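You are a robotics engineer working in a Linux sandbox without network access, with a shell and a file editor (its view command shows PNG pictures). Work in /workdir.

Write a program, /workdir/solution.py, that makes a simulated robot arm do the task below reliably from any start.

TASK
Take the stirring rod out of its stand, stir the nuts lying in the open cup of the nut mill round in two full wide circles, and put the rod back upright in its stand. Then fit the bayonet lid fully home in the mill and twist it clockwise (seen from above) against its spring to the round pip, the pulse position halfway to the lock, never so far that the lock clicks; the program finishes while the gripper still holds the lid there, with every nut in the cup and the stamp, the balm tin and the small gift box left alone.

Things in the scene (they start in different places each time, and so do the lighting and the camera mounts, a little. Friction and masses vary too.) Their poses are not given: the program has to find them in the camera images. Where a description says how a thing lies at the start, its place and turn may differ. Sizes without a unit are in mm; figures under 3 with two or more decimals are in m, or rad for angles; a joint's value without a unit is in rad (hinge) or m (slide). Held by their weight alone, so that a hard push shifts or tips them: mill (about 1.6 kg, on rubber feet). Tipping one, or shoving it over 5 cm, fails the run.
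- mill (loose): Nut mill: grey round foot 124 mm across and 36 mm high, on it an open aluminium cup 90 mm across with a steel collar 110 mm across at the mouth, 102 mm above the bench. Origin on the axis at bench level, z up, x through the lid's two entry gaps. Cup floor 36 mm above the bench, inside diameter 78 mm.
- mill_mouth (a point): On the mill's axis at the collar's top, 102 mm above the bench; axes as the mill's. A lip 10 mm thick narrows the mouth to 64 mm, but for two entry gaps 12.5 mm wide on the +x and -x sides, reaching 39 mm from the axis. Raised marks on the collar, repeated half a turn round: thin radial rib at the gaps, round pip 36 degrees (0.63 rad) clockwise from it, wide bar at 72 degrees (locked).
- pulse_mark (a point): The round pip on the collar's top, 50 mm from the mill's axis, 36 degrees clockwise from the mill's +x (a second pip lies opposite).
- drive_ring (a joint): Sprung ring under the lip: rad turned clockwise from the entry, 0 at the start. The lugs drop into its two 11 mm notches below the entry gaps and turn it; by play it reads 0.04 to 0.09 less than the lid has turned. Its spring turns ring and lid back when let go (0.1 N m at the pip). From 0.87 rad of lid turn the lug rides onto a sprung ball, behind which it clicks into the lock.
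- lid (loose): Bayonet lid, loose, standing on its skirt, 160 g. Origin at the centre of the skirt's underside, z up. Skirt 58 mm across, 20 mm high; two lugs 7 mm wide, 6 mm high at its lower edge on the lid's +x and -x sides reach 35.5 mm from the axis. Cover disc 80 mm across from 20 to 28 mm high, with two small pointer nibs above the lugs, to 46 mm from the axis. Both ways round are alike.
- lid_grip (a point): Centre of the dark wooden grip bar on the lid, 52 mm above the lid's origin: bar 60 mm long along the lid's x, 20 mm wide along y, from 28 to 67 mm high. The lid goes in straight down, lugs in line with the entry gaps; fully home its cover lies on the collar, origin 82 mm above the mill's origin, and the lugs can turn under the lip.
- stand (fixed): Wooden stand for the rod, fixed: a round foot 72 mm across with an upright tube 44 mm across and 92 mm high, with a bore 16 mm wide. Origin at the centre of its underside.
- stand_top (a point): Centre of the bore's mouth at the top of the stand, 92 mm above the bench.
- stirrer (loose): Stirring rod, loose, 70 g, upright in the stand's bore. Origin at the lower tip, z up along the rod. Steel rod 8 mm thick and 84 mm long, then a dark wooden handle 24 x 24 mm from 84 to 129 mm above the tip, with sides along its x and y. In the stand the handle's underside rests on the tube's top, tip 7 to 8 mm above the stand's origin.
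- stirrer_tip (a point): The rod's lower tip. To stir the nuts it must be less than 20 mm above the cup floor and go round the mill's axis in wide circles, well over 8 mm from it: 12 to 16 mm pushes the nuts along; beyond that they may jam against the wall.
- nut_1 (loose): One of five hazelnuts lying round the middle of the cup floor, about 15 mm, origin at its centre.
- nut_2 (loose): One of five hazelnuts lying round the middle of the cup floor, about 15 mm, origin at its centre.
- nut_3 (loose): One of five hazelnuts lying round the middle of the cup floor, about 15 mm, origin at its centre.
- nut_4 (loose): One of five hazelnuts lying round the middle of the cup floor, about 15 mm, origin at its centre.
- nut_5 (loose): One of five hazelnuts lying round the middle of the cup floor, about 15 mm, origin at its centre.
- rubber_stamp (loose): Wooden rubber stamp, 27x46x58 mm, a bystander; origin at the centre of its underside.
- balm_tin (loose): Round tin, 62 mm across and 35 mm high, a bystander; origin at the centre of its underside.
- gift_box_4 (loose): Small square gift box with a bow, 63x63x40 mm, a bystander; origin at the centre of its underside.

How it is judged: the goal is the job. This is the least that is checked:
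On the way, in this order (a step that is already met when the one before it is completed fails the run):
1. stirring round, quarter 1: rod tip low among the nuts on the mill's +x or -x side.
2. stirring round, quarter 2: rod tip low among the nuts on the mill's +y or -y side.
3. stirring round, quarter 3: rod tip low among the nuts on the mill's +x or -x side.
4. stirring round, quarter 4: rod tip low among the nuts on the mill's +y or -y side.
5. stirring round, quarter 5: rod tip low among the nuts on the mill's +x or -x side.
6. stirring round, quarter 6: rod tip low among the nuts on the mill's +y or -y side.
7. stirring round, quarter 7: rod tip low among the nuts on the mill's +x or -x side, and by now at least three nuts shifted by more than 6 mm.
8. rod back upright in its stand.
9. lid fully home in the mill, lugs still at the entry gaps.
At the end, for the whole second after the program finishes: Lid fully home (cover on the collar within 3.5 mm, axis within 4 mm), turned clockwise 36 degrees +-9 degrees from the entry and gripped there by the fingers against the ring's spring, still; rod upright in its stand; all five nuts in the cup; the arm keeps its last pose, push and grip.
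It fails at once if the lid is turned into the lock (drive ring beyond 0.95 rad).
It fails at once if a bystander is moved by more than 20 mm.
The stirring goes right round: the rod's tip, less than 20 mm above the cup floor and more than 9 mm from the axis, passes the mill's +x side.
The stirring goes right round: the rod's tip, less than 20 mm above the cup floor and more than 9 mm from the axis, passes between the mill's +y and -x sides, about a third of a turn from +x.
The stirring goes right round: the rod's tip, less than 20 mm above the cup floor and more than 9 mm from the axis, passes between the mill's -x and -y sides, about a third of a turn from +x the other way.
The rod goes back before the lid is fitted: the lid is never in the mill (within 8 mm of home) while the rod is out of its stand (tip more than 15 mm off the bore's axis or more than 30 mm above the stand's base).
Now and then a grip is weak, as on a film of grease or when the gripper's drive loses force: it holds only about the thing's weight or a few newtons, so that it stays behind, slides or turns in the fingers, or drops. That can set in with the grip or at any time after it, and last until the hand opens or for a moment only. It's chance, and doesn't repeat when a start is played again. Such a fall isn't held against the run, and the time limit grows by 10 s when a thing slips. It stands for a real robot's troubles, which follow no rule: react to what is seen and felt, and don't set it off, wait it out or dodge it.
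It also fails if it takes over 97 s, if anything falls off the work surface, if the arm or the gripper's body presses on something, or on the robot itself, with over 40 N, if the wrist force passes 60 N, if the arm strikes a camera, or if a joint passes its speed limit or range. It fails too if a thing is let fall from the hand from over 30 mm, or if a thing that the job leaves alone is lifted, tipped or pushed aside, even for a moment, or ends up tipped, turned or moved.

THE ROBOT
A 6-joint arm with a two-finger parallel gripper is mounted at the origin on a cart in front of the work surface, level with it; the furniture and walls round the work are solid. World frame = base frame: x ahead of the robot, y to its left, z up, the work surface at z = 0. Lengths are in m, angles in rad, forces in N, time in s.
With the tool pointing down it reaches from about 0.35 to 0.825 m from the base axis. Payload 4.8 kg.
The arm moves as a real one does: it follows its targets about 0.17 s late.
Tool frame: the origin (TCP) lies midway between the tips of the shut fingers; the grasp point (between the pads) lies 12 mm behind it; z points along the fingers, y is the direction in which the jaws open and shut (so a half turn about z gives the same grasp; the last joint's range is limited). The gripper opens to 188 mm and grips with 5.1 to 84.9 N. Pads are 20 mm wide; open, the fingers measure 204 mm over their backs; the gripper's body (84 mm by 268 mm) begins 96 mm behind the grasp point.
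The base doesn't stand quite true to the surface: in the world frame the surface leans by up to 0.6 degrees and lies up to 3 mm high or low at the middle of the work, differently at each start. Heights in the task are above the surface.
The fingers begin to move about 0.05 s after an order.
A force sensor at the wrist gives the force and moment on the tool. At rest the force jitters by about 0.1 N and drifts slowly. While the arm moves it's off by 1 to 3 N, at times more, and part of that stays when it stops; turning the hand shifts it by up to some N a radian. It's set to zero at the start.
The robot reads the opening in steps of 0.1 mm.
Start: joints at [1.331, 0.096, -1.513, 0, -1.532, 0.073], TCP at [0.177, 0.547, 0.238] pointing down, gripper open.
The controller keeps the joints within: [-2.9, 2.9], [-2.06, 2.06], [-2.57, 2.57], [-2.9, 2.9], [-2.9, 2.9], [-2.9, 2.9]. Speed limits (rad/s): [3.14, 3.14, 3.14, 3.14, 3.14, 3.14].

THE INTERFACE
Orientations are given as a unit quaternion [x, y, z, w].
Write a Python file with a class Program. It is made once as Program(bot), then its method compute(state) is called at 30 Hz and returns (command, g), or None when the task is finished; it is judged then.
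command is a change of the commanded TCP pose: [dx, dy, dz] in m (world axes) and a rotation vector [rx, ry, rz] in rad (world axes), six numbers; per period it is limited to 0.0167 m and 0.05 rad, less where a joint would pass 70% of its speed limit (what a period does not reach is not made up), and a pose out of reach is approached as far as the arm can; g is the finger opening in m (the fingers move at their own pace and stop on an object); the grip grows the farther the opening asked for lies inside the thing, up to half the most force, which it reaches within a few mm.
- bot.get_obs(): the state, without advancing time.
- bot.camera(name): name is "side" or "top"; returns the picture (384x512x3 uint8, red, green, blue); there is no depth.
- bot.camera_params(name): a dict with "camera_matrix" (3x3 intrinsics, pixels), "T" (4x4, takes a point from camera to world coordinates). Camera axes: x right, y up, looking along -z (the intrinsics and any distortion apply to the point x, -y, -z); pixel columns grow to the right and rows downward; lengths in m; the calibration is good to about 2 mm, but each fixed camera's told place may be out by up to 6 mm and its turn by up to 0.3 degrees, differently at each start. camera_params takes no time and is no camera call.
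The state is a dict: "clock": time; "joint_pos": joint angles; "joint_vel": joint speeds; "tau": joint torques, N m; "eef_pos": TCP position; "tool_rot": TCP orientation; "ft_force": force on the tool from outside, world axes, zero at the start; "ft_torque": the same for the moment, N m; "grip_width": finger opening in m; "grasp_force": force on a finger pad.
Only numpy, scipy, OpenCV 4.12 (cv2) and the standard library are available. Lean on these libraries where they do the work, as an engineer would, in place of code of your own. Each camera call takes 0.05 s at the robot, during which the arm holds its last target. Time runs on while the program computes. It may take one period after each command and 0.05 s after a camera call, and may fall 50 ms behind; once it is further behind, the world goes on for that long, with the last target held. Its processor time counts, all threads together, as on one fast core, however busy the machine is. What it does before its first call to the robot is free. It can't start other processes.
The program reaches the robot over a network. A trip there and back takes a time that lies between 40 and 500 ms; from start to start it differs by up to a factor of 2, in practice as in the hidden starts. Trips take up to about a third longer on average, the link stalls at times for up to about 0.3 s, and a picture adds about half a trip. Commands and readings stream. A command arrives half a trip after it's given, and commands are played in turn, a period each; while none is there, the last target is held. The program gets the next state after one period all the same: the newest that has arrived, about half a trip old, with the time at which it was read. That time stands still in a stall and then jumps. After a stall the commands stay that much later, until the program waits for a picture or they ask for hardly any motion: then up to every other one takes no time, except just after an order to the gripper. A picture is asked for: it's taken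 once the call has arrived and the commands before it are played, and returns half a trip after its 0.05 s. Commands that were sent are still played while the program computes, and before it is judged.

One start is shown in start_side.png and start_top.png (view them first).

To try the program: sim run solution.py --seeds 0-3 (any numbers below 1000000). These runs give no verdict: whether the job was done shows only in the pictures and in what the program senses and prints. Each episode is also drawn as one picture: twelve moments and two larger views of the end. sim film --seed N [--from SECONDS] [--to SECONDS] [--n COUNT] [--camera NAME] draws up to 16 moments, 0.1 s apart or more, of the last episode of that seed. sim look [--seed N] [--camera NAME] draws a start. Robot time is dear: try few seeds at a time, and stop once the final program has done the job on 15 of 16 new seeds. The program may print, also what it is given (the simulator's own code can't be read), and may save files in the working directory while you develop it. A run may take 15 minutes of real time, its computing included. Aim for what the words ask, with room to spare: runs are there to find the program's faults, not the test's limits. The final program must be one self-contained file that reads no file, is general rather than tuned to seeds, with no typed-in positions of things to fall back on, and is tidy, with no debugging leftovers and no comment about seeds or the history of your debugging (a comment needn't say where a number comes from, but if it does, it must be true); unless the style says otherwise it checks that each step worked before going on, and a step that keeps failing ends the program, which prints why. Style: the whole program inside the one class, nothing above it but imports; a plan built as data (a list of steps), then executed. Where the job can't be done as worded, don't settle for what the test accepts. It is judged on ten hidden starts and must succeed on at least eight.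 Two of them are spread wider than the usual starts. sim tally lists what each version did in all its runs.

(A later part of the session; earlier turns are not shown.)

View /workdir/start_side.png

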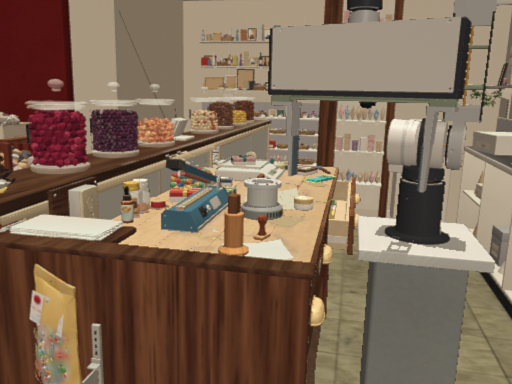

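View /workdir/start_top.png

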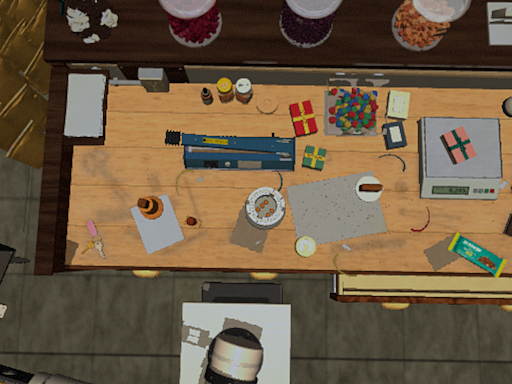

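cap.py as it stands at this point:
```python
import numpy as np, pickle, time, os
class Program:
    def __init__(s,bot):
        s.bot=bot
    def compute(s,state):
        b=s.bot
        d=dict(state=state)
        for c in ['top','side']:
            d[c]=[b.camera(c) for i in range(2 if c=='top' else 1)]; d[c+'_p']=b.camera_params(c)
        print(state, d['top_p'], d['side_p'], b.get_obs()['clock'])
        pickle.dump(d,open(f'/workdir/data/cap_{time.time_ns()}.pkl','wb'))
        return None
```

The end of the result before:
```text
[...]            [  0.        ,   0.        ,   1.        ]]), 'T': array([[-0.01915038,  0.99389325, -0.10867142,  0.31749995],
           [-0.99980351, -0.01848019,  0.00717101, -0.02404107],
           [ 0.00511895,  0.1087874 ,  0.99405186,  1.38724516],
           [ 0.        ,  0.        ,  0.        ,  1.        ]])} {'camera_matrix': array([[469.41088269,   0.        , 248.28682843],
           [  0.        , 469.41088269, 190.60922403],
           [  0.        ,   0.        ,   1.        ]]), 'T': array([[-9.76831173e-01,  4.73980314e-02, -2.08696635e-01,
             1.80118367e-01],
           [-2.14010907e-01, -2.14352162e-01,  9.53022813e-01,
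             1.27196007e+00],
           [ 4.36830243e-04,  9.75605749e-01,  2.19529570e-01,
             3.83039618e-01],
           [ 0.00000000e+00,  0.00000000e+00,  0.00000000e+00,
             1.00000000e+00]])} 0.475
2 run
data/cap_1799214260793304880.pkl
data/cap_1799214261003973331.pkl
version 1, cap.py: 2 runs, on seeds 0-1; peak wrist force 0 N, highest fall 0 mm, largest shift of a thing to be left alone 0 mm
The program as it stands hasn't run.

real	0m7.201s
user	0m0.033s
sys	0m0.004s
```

```bash
cd /workdir; sim run cap.py --seeds 2-15 >/dev/null; cat > load.py <<'E'
import pickle,glob
def caps(): return [pickle.load(open(f,'rb')) for f in sorted(glob.glob('/workdir/data/cap_*.pkl'))]
E
python3 -c "
from load import *
import cv2,numpy as np
C=caps()
for d in C:
  l=[np.abs(cv2.imread(f'data/look_top_{s}.png')[...,::-1].astype(float)-d['top'][0]).mean() for s in range(12)]
  print(np.argmin(l),min(l),np.std(d['top'][0].astype(float)-d['top'][1]),d['top_p']['T'][:3,3],d['side_p']['T'][:3,3])
d=C[0]
cv2.imwrite('pics/a.png',cv2.resize(d['top'][0][130:290,120:420,::-1],None,fx=5,fy=5,interpolation=cv2.INTER_CUBIC))
"
```

View /workdir/pics/a.png

```text
1 1.9319932725694444 2.604701388574862 [ 0.31749995 -0.02404107  1.38724516] [0.18011837 1.27196007 0.38303962]
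0 1.8492092556423612 2.4893671797588444 [ 0.30648371 -0.02186429  1.39324137] [0.15943089 1.26472989 0.36813128]
3 1.8737725151909723 2.541627928766695 [ 0.29356664 -0.03680391  1.40559447] [0.15529581 1.26317173 0.37131423]
4 1.8593597412109375 2.532190310109412 [ 0.31633974 -0.02415167  1.38653927] [0.1682285  1.27369905 0.38447089]
2 1.8905690511067708 2.5664636570478865 [ 0.28980202 -0.04213818  1.41387645] [0.18136229 1.26406011 0.38433956]
5 1.928281995985243 2.619411536408621 [ 0.28289144 -0.03854371  1.41174702] [0.18797588 1.25835914 0.37754305]
6 2.0025770399305554 2.7367993193049616 [ 0.30049721 -0.04759454  1.41719058] [0.16497574 1.26102594 0.38931627]
7 2.0361785888671875 2.7894436066767856 [ 0.3008576  -0.02710594  1.38335241] [0.15948868 1.24483482 0.36270858]
8 1.8826989067925348 2.621625043926942 [ 0.28638799 -0.01878733  1.40487053] [0.18917294 1.27517149 0.37485249]
9 1.8968166775173612 2.58414102470498 [ 0.28970958 -0.02616309  1.41038899] [0.18058338 1.24832047 0.36180277]
11 1.8769412570529513 2.529593570073482 [ 0.2781682  -0.02335471  1.38040958] [0.16323818 1.2652424  0.35503091]
10 1.7871619330512152 2.3945517053628915 [ 0.30487828 -0.03550923  1.41910382] [0.17644215 1.28563295 0.36663239]
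9 24.914159138997395 2.615492945081064 [ 0.27791902 -0.02736756  1.41550342] [0.17980696 1.2569993  0.37110331]
3 19.616846720377605 2.406850842267674 [ 0.31447944 -0.04425043  1.3936858 ] [0.18858177 1.24799529 0.36796409]
11 26.411622789171005 2.450035496436714 [ 0.2759841  -0.02546854  1.38296648] [0.19055211 1.28228195 0.35613344]
5 21.543533325195312 2.414099356864194 [ 0.28365774 -0.05258062  1.38021922] [0.19122585 1.24706108 0.3826733 ]
```

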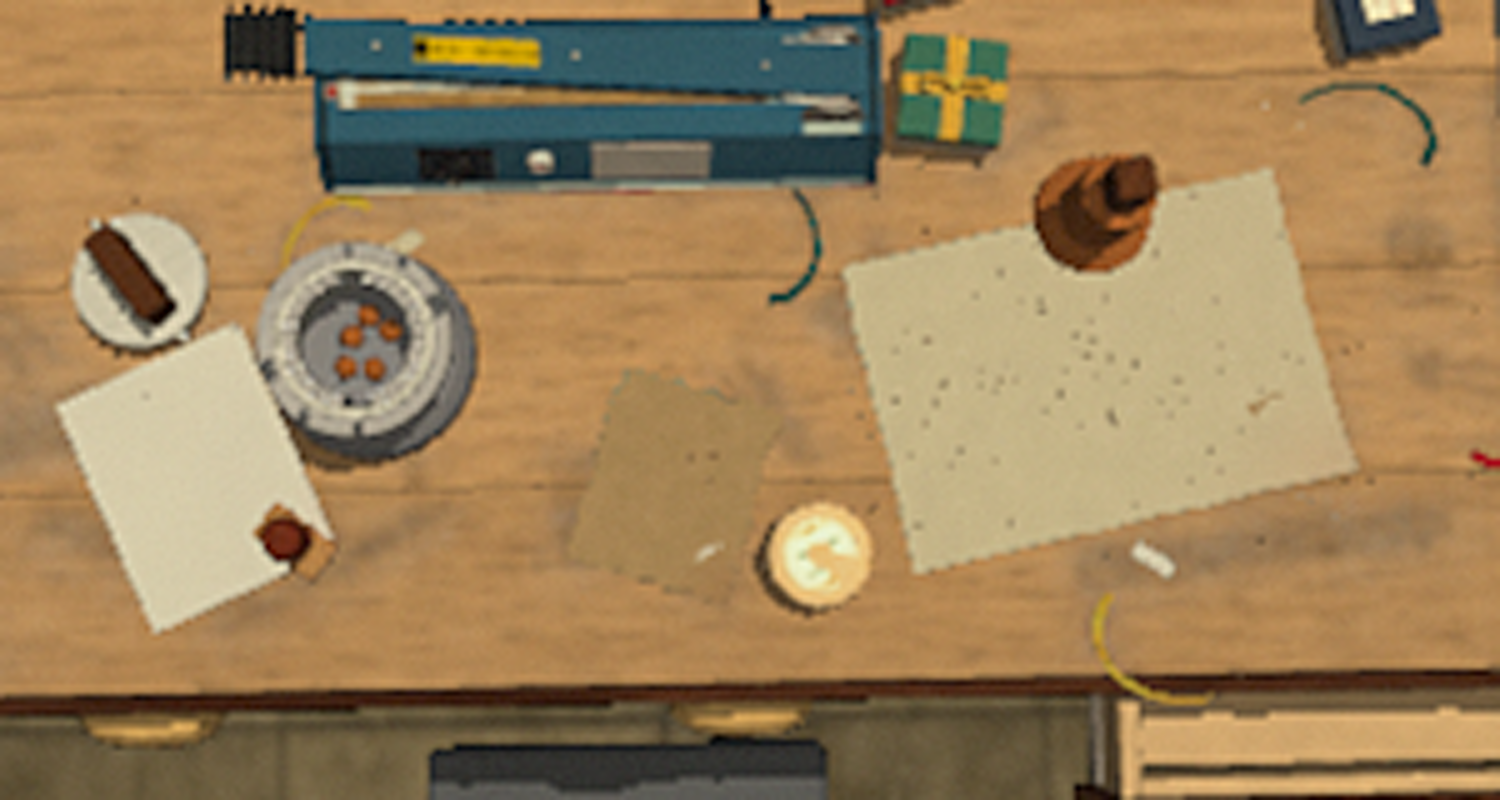

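```bash
cd /workdir; cat >> load.py <<'E'
import numpy as np, cv2
def project(p,P):
    T=p['T'];K=p['camera_matrix']
    c=(np.asarray(P)-T[:3,3])@T[:3,:3]*[1,-1,-1]
    return (c/c[...,2:])@K[:2].T
def rect(img,p,cx,cy,z,hx,hy,res,interp=cv2.INTER_CUBIC):
    xs=cx+hx-np.arange(int(2*hx/res)+1)*res; ys=cy+hy-np.arange(int(2*hy/res)+1)*res
    X,Y=np.meshgrid(xs,ys,indexing='ij')
    uv=project(p,np.stack([X,Y,X*0+z],-1)).astype(np.float32)
    return cv2.remap(img,uv[...,0],uv[...,1],interp)
E
python3 -c "
from load import *
C=caps()
ims=[rect(np.mean(d['top'],0).astype(np.uint8),d['top_p'],.55,0,0.03,.25,.55,.0015) for d in C]
cv2.imwrite('pics/a.png',np.vstack([np.hstack(ims[i*2:i*2+2]) for i in range(4)])[...,::-1])
cv2.imwrite('pics/b.png',np.vstack([np.hstack(ims[i*2:i*2+2]) for i in range(4,8)])[...,::-1])
"
```

View /workdir/pics/a.png

View /workdir/pics/b.png

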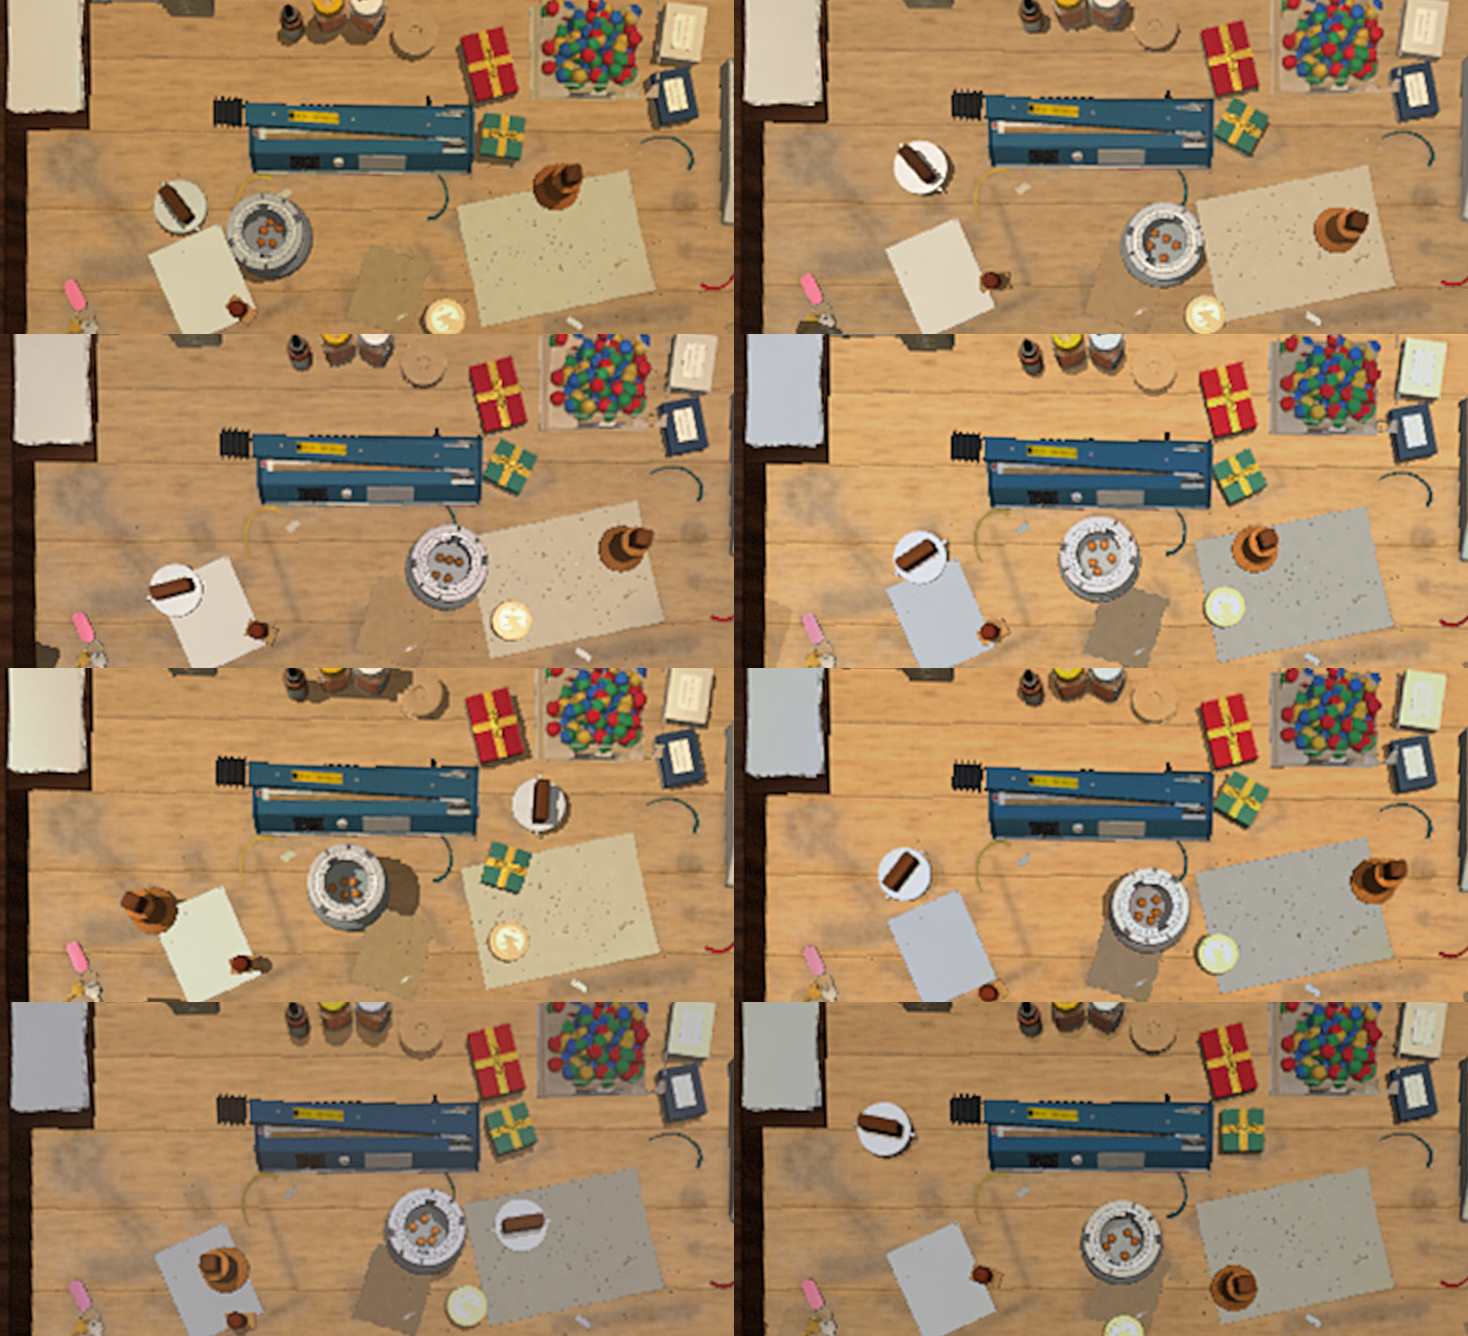

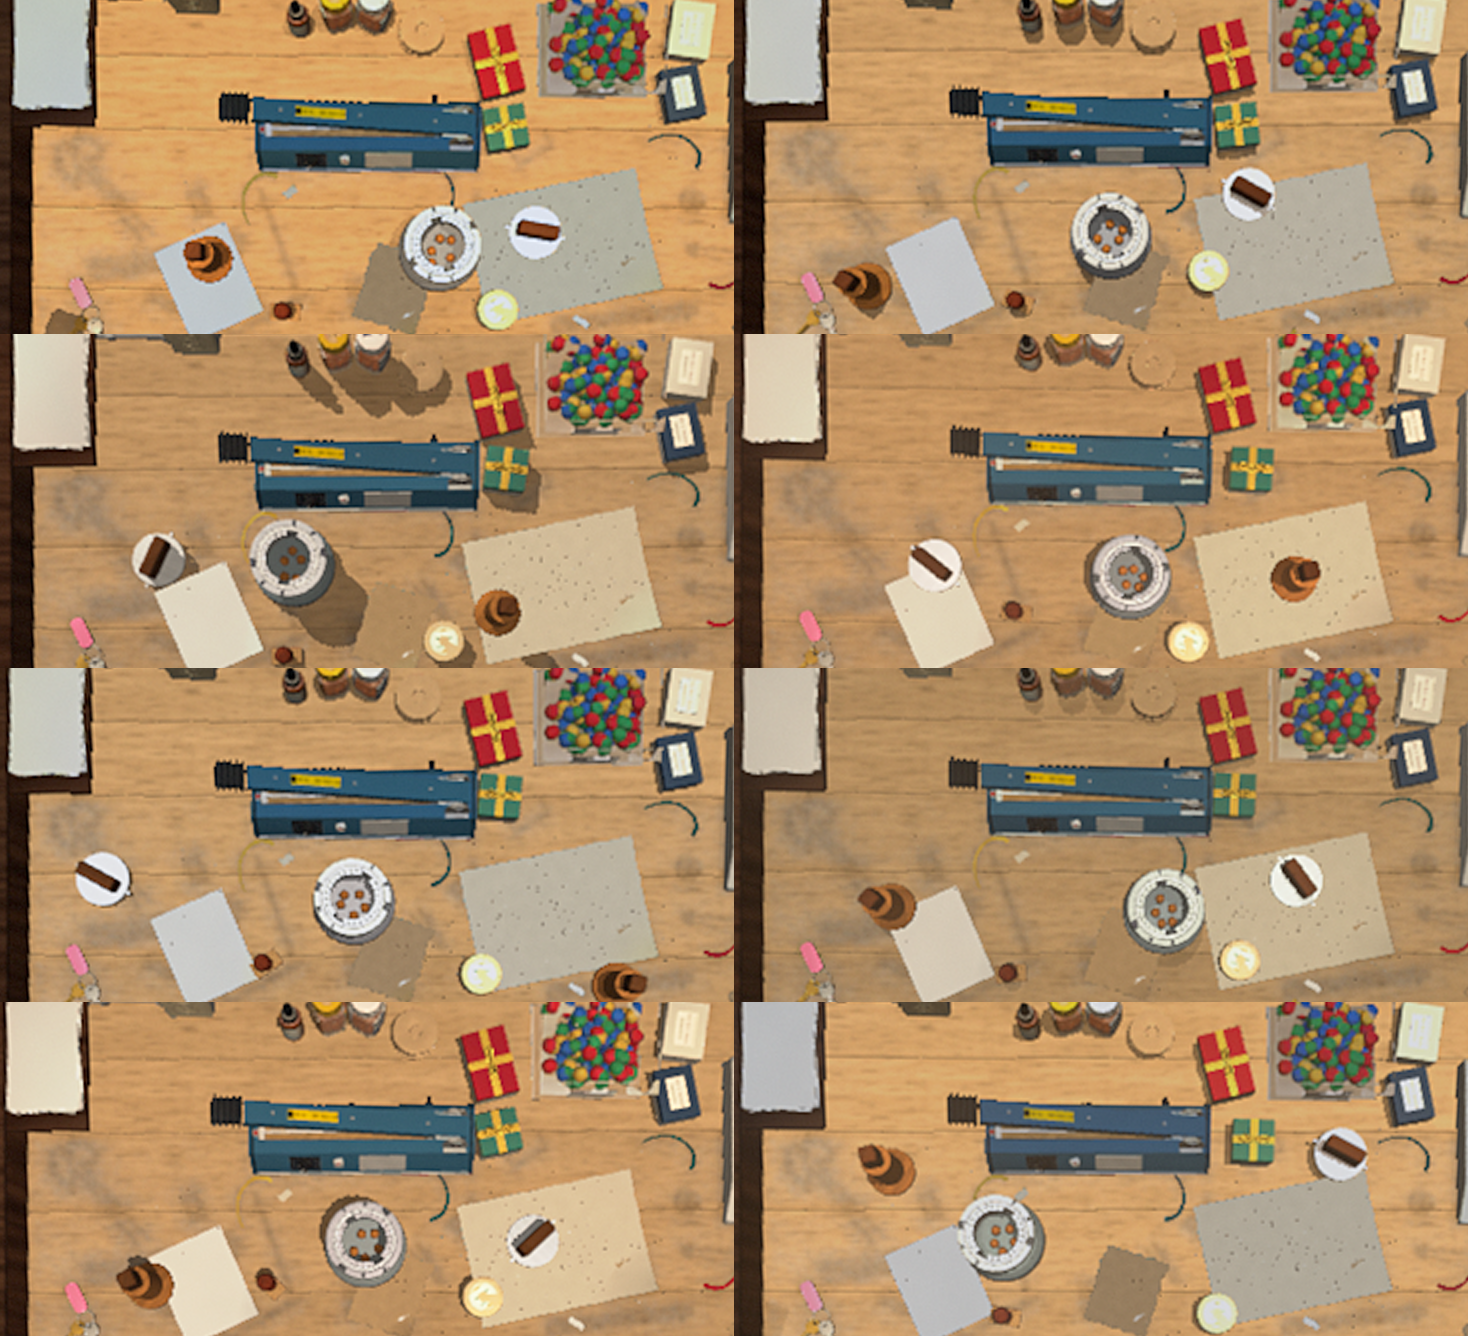

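```bash
cd /workdir; cat > det0.py <<'E'
from load import *
import time
C=caps()
def disc(r,res,n):
    g=np.arange(-n,n+1)*res; return np.hypot(*np.meshgrid(g,g))
def ringmean(F,r0,r1,res):
    R=disc(0,res,int(r1/res)+1); k=((R>=r0)&(R<=r1)).astype(np.float32); return cv2.filter2D(F,-1,k/k.sum())
out=[];P=[]
for d in C:
    img=np.mean(d['top'],0).astype(np.float32);p=d['top_p']
    res=.002
    def R(z): return rect(img,p,.5,0,z,.28,.56,res,cv2.INTER_LINEAR)
    def pk(S):
        i,j=np.unravel_index(S.argmax(),S.shape); S2=S.copy(); cv2.circle(S2,(int(j),int(i)),25,-9,-1); return (.78-i*res,.56-j*res),round(float(S.max()),2),round(float(S2.max()),2)
    a=R(.05); ref=np.median(a.reshape(-1,3),0)
    def feats(z):
        a=np.log(R(z)+5)-np.log(ref+5)
        return a[...,1],a[...,0]-a[...,2],a[...,0]-a[...,1]
    L,rb,rg=feats(.102)
    grey=np.exp(-((rb+.8)/.3)**2)
    L2,rb2,rg2=feats(.045)
    nut=np.clip((rb2-.0)/.3,0,1)
    m=pk(ringmean(grey,.034,.053,res)*np.minimum(ringmean(nut,0,.025,res),.15)/.15*ringmean(grey,.0,.03,res))
    L,rb,rg=feats(.028); white=np.exp(-((rb+.8)/.3)**2)*(L>-.1)
    L,rb,rg=feats(.067); dark=((L<-.7)&(rg>.1)).astype(np.float32)
    l=pk(ringmean(white.astype(np.float32),.025,.038,res)*ringmean(dark,0,.009,res)*np.minimum(ringmean(dark,.018,.028,res),.25)*4)
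    L,rb,rg=feats(.008); wood=((rg>.15)&(rb>.05)&(rg<.8)).astype(np.float32)
    L,rb,rg=feats(.137); dark=((L<-.7)&(rg>.1)).astype(np.float32)
    s=pk(ringmean(wood,0,.034,res)*ringmean(dark,0,.011,res)*(1-ringmean(wood,.05,.06,res)))
    print(np.round(ref),m,l,s)
    P.append((m[0],l[0],s[0]))
    out.append([np.clip(rect(img,p,*m[0],.102,.065,.065,.00035),0,255),np.clip(rect(img,p,*l[0],.067,.065,.065,.00035),0,255),np.clip(rect(img,p,*s[0],.137,.065,.065,.00035),0,255)])
for k,n in enumerate('abc'):
    cv2.imwrite(f'pics/{n}.png',np.vstack([np.hstack([o[k] for o in out[i*4:i*4+4]]) for i in range(4)])[...,::-1].astype(np.uint8))
E
python3 det0.py
```

View /workdir/pics/a.png

View /workdir/pics/b.png

View /workdir/pics/c.png

```text
[178. 135.  85.] ((np.float64(0.436), np.float64(0.13600000000000007)), 0.22, 0.08) ((np.float64(0.49000000000000005), np.float64(0.278)), 0.31, 0.14) ((np.float64(0.522), np.float64(-0.2859999999999999)), 0.96, 0.41)
[182. 142.  97.] ((np.float64(0.42000000000000004), np.float64(-0.08799999999999997)), 0.14, 0.08) ((np.float64(0.55), np.float64(0.2700000000000001)), 0.28, 0.12) ((np.float64(0.458), np.float64(-0.358)), 0.95, 0.45)
[179. 139.  97.] ((np.float64(0.44), np.float64(-0.11199999999999999)), 0.12, 0.08) ((np.float64(0.41600000000000004), np.float64(0.28400000000000003)), 0.23, 0.12) ((np.float64(0.48000000000000004), np.float64(-0.384)), 0.59, 0.37)
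[200. 164. 110.] ((np.float64(0.764), np.float64(0.42400000000000004)), 0.39, 0.36) ((np.float64(0.464), np.float64(0.272)), 0.59, 0.4) ((np.float64(0.48000000000000004), np.float64(-0.23399999999999999)), 0.98, 0.36)
[188. 146.  97.] ((np.float64(0.458), np.float64(0.020000000000000018)), 0.17, 0.13) ((np.float64(0.5940000000000001), np.float64(-0.256)), 0.28, 0.22) ((np.float64(0.438), np.float64(0.32400000000000007)), 0.88, 0.44)
[195. 155. 100.] ((np.float64(0.6880000000000001), np.float64(0.42000000000000004)), 0.47, 0.45) ((np.float64(0.49000000000000005), np.float64(0.29400000000000004)), 0.71, 0.42) ((np.float64(0.48200000000000004), np.float64(-0.4139999999999999)), 0.92, 0.4)
[166. 135.  95.] ((np.float64(0.78), np.float64(0.42200000000000004)), 0.17, 0.16) ((np.float64(0.708), np.float64(0.528)), 0.28, 0.27) ((np.float64(0.27), np.float64(0.53)), 0.38, 0.37)
[162. 129.  88.] ((np.float64(0.384), np.float64(0.20000000000000007)), 0.24, 0.19) ((np.float64(0.608), np.float64(0.32400000000000007)), 0.56, 0.27) ((np.float64(0.372), np.float64(-0.20199999999999996)), 0.97, 0.41)
[206. 160.  99.] ((np.float64(0.6900000000000001), np.float64(0.42000000000000004)), 0.57, 0.53) ((np.float64(0.45), np.float64(-0.25)), 0.84, 0.49) ((np.float64(0.41400000000000003), np.float64(0.24000000000000005)), 0.97, 0.42)
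[189. 151. 101.] ((np.float64(0.75), np.float64(0.42800000000000005)), 0.25, 0.23) ((np.float64(0.508), np.float64(-0.21999999999999997)), 0.55, 0.3) ((np.float64(0.372), np.float64(0.35400000000000004)), 0.97, 0.45)
[180. 140.  96.] ((np.float64(0.444), np.float64(0.10800000000000004)), 0.17, 0.08) ((np.float64(0.462), np.float64(0.31200000000000006)), 0.24, 0.17) ((np.float64(0.384), np.float64(-0.19799999999999995)), 0.97, 0.35)
[189. 144.  96.] ((np.float64(0.434), np.float64(-0.039999999999999925)), 0.14, 0.1) ((np.float64(0.454), np.float64(0.24800000000000005)), 0.26, 0.13) ((np.float64(0.436), np.float64(-0.2919999999999999)), 0.77, 0.43)
[188. 150. 104.] ((np.float64(0.438), np.float64(0.014000000000000012)), 0.19, 0.15) ((np.float64(0.48400000000000004), np.float64(0.396)), 0.49, 0.21) ((np.float64(0.324), np.float64(-0.376)), 0.98, 0.43)
[173. 137.  95.] ((np.float64(0.5960000000000001), np.float64(-0.16999999999999993)), 0.2, 0.11) ((np.float64(0.7040000000000001), np.float64(0.534)), 0.11, 0.1) ((np.float64(0.268), np.float64(0.534)), 0.43, 0.34)
[194. 148.  99.] ((np.float64(0.42400000000000004), np.float64(0.0020000000000000018)), 0.18, 0.08) ((np.float64(0.442), np.float64(-0.248)), 0.38, 0.16) ((np.float64(0.376), np.float64(0.33000000000000007)), 0.96, 0.42)
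[194. 159. 108.] ((np.float64(0.44), np.float64(0.15400000000000003)), 0.14, 0.14) ((np.float64(0.5720000000000001), np.float64(-0.358)), 0.4, 0.31) ((np.float64(0.548), np.float64(0.31600000000000006)), 0.35, 0.34)
```

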